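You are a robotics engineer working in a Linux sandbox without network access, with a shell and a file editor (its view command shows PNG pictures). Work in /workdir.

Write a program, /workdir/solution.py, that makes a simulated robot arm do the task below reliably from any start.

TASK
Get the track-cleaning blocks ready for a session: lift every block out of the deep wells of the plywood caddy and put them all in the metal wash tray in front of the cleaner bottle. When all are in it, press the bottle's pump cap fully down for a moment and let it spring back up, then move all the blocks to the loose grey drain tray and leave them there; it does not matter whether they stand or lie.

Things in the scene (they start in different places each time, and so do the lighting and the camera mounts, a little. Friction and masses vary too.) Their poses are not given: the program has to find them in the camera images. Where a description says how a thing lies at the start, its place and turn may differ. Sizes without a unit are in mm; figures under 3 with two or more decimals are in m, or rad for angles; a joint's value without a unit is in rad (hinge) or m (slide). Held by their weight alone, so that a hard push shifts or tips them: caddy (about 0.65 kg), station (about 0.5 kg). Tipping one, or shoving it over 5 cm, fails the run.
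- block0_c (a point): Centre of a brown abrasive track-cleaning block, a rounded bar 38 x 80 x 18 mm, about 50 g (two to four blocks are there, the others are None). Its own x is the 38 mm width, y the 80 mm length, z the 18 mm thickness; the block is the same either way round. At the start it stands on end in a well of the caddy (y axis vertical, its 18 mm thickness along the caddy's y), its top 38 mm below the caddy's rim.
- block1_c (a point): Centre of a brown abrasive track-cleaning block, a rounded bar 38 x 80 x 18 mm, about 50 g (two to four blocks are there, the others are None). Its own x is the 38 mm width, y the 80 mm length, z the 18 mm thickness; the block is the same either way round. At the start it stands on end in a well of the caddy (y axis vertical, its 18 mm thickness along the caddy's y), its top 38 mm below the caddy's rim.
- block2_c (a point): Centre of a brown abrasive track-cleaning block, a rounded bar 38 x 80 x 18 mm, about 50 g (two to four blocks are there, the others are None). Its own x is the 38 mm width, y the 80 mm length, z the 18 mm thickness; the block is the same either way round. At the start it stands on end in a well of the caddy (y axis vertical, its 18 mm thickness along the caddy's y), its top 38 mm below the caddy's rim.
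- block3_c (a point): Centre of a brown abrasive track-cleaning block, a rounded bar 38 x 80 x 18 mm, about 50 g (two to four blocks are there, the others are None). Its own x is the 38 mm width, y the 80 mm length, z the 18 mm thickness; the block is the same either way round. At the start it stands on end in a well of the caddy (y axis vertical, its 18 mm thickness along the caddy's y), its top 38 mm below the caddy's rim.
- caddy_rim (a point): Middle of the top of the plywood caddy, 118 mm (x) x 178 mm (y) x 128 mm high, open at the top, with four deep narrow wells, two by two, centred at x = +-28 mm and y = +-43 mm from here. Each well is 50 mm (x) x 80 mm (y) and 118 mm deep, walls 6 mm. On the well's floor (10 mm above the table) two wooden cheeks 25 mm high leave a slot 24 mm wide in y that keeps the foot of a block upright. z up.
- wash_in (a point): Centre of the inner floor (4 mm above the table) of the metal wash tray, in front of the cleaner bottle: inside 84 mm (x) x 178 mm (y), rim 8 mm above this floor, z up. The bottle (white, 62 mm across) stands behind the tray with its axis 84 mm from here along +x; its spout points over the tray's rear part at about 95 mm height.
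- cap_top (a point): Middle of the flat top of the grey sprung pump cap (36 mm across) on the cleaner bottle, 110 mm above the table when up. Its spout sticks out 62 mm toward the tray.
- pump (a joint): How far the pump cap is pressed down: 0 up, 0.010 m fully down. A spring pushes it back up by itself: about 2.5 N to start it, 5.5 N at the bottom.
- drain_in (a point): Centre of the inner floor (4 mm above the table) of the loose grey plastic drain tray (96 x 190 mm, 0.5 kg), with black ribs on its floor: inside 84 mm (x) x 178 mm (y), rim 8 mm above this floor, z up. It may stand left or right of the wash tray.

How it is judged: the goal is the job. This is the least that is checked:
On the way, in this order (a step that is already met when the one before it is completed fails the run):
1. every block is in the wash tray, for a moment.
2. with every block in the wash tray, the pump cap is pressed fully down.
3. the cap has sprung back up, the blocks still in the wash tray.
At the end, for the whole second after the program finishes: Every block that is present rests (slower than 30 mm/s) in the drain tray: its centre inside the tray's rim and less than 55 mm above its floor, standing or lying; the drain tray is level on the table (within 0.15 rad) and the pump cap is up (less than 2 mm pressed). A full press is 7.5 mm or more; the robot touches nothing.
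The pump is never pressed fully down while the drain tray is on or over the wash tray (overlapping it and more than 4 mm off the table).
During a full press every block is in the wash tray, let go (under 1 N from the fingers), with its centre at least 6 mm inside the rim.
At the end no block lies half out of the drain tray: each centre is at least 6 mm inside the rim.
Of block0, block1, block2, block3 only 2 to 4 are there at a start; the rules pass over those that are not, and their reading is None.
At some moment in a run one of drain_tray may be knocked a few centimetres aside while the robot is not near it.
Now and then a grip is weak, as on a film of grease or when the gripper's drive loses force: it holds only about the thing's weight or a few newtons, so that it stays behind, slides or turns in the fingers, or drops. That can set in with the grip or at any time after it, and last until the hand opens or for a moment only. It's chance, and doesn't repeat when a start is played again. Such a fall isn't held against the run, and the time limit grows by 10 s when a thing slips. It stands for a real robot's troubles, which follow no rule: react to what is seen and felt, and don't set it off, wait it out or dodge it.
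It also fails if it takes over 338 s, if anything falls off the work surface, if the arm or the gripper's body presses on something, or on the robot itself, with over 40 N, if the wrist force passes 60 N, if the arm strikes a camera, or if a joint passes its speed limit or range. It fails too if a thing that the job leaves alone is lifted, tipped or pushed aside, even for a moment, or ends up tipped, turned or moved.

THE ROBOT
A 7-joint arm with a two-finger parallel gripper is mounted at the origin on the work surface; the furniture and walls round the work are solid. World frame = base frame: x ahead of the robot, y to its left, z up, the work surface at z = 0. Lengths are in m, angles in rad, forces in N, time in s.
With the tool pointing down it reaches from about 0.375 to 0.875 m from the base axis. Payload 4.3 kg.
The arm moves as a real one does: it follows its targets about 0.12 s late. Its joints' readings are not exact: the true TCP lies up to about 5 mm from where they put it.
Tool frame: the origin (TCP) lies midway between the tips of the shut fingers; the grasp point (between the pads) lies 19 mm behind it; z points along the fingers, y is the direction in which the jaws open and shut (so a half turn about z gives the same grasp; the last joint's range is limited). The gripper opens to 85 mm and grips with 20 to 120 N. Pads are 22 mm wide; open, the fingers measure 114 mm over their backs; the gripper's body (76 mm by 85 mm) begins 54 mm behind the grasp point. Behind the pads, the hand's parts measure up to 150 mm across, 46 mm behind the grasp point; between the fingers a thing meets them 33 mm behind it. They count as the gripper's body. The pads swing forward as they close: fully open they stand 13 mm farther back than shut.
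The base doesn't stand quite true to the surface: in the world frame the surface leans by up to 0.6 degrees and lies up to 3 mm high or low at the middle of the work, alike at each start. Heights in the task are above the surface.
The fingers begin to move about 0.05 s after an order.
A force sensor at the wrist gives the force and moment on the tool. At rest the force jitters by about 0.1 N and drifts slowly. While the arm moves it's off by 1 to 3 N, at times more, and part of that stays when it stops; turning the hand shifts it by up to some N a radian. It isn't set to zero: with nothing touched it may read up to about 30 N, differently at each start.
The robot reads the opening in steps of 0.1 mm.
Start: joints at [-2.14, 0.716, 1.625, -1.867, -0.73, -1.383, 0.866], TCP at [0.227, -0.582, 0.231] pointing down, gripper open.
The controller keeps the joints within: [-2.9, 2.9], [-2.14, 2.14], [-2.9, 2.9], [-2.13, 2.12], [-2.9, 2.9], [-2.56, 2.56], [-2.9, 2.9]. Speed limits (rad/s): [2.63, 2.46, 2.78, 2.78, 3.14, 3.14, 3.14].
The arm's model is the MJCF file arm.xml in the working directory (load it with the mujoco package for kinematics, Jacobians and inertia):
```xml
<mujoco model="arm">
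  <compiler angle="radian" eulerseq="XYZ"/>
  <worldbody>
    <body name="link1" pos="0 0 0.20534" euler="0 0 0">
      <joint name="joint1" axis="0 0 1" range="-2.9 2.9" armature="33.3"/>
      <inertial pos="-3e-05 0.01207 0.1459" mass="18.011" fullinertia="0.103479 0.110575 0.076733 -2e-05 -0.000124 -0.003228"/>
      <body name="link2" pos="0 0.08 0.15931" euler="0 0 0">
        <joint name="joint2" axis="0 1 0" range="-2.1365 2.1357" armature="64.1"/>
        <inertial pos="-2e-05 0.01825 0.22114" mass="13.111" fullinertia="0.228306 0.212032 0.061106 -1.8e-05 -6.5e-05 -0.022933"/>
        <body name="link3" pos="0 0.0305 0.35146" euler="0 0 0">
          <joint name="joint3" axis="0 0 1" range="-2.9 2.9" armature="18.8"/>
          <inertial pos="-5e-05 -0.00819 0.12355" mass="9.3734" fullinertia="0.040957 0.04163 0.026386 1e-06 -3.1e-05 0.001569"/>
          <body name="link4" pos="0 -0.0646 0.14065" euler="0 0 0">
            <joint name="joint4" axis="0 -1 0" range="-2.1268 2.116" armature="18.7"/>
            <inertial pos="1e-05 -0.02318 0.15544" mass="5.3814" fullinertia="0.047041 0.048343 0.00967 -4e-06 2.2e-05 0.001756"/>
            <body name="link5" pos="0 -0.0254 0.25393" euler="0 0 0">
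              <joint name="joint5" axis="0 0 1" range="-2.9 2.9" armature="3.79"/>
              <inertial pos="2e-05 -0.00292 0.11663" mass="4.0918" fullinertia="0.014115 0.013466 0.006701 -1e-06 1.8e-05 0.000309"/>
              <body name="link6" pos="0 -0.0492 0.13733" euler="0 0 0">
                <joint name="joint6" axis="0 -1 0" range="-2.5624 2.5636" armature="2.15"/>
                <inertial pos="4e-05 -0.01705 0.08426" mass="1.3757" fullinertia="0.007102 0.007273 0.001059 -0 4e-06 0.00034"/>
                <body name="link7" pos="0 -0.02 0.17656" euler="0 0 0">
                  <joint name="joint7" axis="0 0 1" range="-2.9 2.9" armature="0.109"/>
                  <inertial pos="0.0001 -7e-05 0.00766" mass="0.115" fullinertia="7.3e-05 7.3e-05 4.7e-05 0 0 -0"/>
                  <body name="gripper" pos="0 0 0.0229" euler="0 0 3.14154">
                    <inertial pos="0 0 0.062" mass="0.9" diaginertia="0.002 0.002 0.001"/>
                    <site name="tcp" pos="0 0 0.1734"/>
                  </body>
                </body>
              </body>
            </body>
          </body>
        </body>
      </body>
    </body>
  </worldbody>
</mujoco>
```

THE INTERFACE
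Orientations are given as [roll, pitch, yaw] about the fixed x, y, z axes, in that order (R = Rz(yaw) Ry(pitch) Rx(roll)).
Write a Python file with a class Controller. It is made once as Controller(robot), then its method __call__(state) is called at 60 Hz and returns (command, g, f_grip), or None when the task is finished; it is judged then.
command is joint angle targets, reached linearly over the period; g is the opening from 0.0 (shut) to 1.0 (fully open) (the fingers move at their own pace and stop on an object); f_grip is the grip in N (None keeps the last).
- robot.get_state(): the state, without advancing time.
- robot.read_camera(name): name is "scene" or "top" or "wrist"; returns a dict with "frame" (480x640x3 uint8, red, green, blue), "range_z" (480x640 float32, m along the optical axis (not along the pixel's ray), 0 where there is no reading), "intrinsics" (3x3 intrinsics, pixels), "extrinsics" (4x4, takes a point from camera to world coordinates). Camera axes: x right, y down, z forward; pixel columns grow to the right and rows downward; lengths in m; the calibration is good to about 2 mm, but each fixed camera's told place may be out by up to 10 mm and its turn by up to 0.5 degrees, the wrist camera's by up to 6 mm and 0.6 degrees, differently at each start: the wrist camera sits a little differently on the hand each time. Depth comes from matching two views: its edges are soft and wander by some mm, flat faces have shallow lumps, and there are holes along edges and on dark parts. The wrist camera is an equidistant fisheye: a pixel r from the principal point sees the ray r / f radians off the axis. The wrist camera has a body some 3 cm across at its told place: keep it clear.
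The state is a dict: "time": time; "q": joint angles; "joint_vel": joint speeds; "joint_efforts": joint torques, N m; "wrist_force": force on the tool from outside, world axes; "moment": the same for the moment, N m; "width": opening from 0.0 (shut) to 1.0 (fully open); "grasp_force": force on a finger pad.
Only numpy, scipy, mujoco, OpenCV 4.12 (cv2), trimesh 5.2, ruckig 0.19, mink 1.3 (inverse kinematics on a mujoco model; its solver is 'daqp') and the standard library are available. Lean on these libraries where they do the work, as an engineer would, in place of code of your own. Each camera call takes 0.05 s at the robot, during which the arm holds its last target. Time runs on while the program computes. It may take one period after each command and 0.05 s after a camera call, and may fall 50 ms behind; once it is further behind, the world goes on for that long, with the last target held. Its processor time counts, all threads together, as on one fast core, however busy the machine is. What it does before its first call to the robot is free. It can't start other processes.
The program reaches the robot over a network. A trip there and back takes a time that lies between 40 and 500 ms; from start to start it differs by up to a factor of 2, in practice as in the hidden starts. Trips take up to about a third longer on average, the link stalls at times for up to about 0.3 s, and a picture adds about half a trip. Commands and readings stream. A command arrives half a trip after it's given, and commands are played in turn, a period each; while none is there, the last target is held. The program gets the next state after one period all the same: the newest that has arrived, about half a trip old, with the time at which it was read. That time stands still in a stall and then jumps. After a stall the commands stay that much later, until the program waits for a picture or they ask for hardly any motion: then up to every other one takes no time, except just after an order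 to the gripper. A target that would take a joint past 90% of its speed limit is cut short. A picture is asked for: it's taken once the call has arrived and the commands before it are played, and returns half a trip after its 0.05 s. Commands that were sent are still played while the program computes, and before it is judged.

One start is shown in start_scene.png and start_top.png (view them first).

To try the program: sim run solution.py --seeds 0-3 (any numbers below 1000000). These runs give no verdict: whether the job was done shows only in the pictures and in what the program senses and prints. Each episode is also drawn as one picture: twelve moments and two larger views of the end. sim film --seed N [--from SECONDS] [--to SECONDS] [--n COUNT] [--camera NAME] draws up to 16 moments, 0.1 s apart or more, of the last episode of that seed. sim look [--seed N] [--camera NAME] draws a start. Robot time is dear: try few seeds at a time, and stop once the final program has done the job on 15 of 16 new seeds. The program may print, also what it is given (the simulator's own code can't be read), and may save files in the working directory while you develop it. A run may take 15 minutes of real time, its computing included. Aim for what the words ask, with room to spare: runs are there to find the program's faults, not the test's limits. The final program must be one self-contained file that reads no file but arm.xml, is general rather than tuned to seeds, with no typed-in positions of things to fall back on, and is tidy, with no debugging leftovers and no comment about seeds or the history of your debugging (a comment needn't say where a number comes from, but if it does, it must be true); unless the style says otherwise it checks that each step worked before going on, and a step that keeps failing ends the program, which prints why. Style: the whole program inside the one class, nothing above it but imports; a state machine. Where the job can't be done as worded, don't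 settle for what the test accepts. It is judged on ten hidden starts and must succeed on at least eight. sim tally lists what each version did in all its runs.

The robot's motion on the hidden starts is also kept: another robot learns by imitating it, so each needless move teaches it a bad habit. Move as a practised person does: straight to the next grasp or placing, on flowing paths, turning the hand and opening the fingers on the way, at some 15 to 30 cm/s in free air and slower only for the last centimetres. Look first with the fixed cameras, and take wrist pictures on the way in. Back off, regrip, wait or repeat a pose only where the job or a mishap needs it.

View /workdir/start_scene.png

View /workdir/start_top.png

```bash
cd /workdir; ls -la; cat arm.xml | head -5; sim --help; nproc; python -V
```

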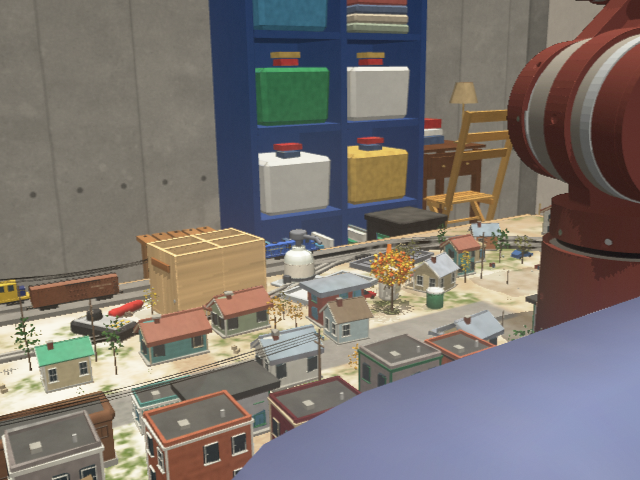

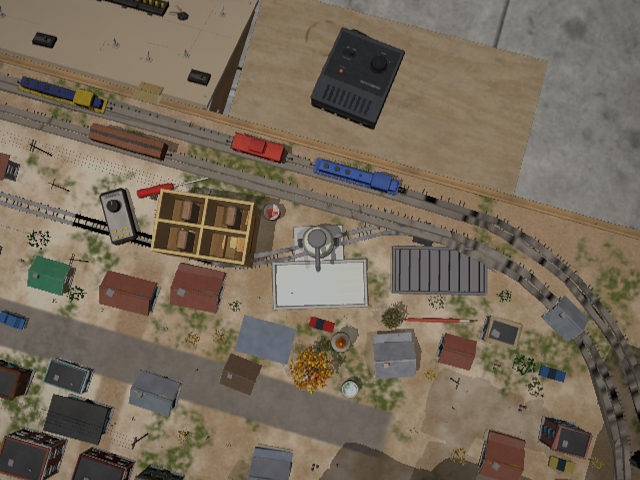

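```text
total 900
drwxr-xr-x  3 agent agent   4096 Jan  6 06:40 .
drwxr-xr-x 23 root  root    4096 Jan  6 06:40 ..
-rw-r--r--  1 agent agent   2430 Jan  1  1970 arm.xml
drwxr-xr-x  2 agent agent   4096 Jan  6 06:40 pics
-rw-r--r--  1 agent agent 420255 Jan  1  1970 start_scene.png
-rw-r--r--  1 agent agent 479328 Jan  1  1970 start_top.png
<mujoco model="arm">
  <compiler angle="radian" eulerseq="XYZ"/>
  <worldbody>
    <body name="link1" pos="0 0 0.20534" euler="0 0 0">
      <joint name="joint1" axis="0 0 1" range="-2.9 2.9" armature="33.3"/>
usage: sim [-h] {run,look,film,tally} ...

positional arguments:
  {run,look,film,tally}

options:
  -h, --help            show this help message and exit
4
Python 3.13.15
```

```bash
cd /workdir; for c in run look film tally; do sim $c --help; done; ls pics
cat > cap.py <<'E'
import numpy as np, pickle, time
class Controller:
    def __init__(s, robot):
        s.r=robot; d={}
        d['state']=robot.get_state()
        for n in ('top','scene','wrist'):
            d[n]=robot.read_camera(n); print(n, robot.get_state()['time'])
        print(d['state'])
        import os
        os.makedirs('data',exist_ok=True)
        k=len(os.listdir('data'))
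        pickle.dump(d,open('data/s%d_%d.pkl'%(k,int(d['top']['frame'].sum())%1000),'wb'))
    def __call__(s,st): return None
E
sim run cap.py --seeds 0-1; ls data pics
```

```text
usage: sim run [-h] [--seeds SEEDS] [--film] program

positional arguments:
  program

options:
  -h, --help     show this help message and exit
  --seeds SEEDS
  --film
usage: sim look [-h] [--seed SEED] [--camera CAMERA]

options:
  -h, --help       show this help message and exit
  --seed SEED
  --camera CAMERA
usage: sim film [-h] [--seed SEED] [--from START] [--to STOP] [--n N]
                [--camera CAMERA]

options:
  -h, --help       show this help message and exit
  --seed SEED
  --from START
  --to STOP
  --n N
  --camera CAMERA
usage: sim tally [-h] [program]

positional arguments:
  program

options:
  -h, --help  show this help message and exit
seed 0: ran (1.9 s)
  peaks (forces smoothed over 0.04 s; joint_speed as a share of its limit): {'wrist_N': 0.01, 'joint_speed': 0.0}
  printed:
    top 0.1333
    scene 0.35
    wrist 0.55
    {'time': 0.0, 'q': array([-2.14041761,  0.71620972,  1.62434001, -1.86707722, -0.72986126,
           -1.38333695,  0.86592597]), 'joint_vel': array([-0.0015863 , -0.00066122, -0.00125388, -0.00032651,  0.00083086,
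            0.00259808,  0.00024086]), 'joint_efforts': array([ 3.72627849e-01, -8.75920089e+01,  2.08976369e+01,  2.38294591e+01,
           -1.67680828e+00,  1.80534451e-02,  7.21644232e-03]), 'wrist_force': array([ 2.68197795,  5.05322736, -8.4576786 ]), 'moment': array([ 0.16441386, -0.01151803,  0.04338054]), 'grasp_force': 0.0, 'width': 0.9998360655737705}
seed 1: ran (1.72 s)
  peaks (forces smoothed over 0.04 s; joint_speed as a share of its limit): {'wrist_N': 0.01, 'joint_speed': 0.0}
  printed:
    top 0.1
    scene 0.2583
    wrist 0.4
    {'time': 0.0, 'q': array([-2.1404009 ,  0.71622503,  1.62431671, -1.86709385, -0.72985655,
           -1.38329276,  0.86589295]), 'joint_vel': array([-1.36243985e-03, -9.27057695e-05,  1.66674900e-03,  9.97808953e-04,
            1.02302007e-03,  1.43609468e-03,  6.79436678e-04]), 'joint_efforts': array([ 3.73674519e-01, -8.75842207e+01,  2.09013810e+01,  2.38387301e+01,
           -1.66987064e+00,  2.10446676e-02,  7.09449972e-03]), 'wrist_force': array([ 0.72445785, -4.88978164, -2.18288003]), 'moment': array([ 0.01529769, -0.00866697,  0.00788027]), 'grasp_force': 0.0, 'width': 0.9998360655737705}
2 run
data:
s0_630.pkl
s1_815.pkl

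pics:
```

```bash
cd /workdir; sim run cap.py --seeds 2-9 | grep -E "seed|top|scene"; ls data pics . ; cat > v.py <<'E'
import pickle,glob,numpy as np,cv2
np.set_printoptions(precision=4,suppress=True)
fs=sorted(glob.glob('data/s*.pkl'))
ims=[]
for f in fs:
    d=pickle.load(open(f,'rb'))
    ims.append(d['top']['frame'][...,::-1])
    if f in fs[:2]:
      for n in ('top','scene','wrist'):
        print(n,d[n]['intrinsics'],d[n]['extrinsics'],sep='\n')
cv2.imwrite('a.png',np.vstack([np.hstack(ims[i:i+3]) for i in (0,3,6)]))
d=pickle.load(open(fs[0],'rb'))
r=[]
for n in ('top','scene','wrist'):
    z=d[n]['range_z']; lo,hi=np.percentile(z[z>0],[2,80])
    c=cv2.applyColorMap(np.clip((z-lo)/(hi-lo)*255,0,255).astype('u1'),cv2.COLORMAP_JET);c[z==0]=0
    r.append(np.vstack([d[n]['frame'][...,::-1],c]))
cv2.imwrite('b.png',np.hstack(r))
E
python v.py
```

View /workdir/a.png

View /workdir/b.png

```text
seed 2: ran (1.84 s)
    top 0.2167
    scene 0.3667
seed 3: ran (1.84 s)
    top 0.1417
    scene 0.3167
seed 4: ran (1.82 s)
    top 0.1333
    scene 0.2917
seed 5: ran (1.92 s)
    top 0.1
    scene 0.45
seed 6: ran (1.8 s)
    top 0.1333
    scene 0.2917
seed 7: ran (1.67 s)
    top 0.1083
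    scene 0.2167
seed 8: ran (1.68 s)
    top 0.1
    scene 0.2417
seed 9: ran (1.8 s)
    top 0.125
    scene 0.2833
.:
arm.xml
cap.py
data
pics
start_scene.png
start_top.png

data:
s0_630.pkl
s1_815.pkl
s2_969.pkl
s3_605.pkl
s4_784.pkl
s5_366.pkl
s6_84.pkl
s7_98.pkl
s8_390.pkl
s9_452.pkl

pics:
top
[[697.1438   0.     326.6216]
 [  0.     697.1438 242.1   ]
 [  0.       0.       1.    ]]
[[-0.0191 -0.9987  0.0474  0.5256]
 [-0.9998  0.0188 -0.0068 -0.0626]
 [ 0.0059 -0.0476 -0.9989  1.4106]
 [ 0.      0.      0.      1.    ]]
scene
[[646.9306   0.     322.8137]
 [  0.     646.9306 237.3676]
 [  0.       0.       1.    ]]
[[-0.7037 -0.1743  0.6887 -0.2672]
 [-0.7105  0.1757 -0.6814  0.8338]
 [-0.0023 -0.9689 -0.2475  0.4161]
 [ 0.      0.      0.      1.    ]]
wrist
[[371.6483   0.     322.1649]
 [  0.     371.6483 244.106 ]
 [  0.       0.       1.    ]]
[[-0.932  -0.345  -0.1114  0.2531]
 [-0.3625  0.8857  0.29   -0.6573]
 [-0.0014  0.3106 -0.9505  0.3742]
 [ 0.      0.      0.      1.    ]]
top
[[697.1438   0.     326.6216]
 [  0.     697.1438 242.1   ]
 [  0.       0.       1.    ]]
[[-0.0002 -0.9974  0.0716  0.5308]
 [-1.     -0.0001 -0.0042 -0.0534]
 [ 0.0042 -0.0716 -0.9974  1.4182]
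 [ 0.      0.      0.      1.    ]]
scene
[[646.9306   0.     322.8137]
 [  0.     646.9306 237.3676]
 [  0.       0.       1.    ]]
[[-0.7254 -0.1537  0.671  -0.2851]
 [-0.688   0.1935 -0.6994  0.8142]
 [-0.0223 -0.969  -0.2461  0.4174]
 [ 0.      0.      0.      1.    ]]
wrist
[[371.6483   0.     322.1649]
 [  0.     371.6483 244.106 ]
 [  0.       0.       1.    ]]
[[-0.932  -0.345  -0.1114  0.2531]
 [-0.3625  0.8857  0.29   -0.6573]
 [-0.0014  0.3106 -0.9505  0.3742]
 [ 0.      0.      0.      1.    ]]
```

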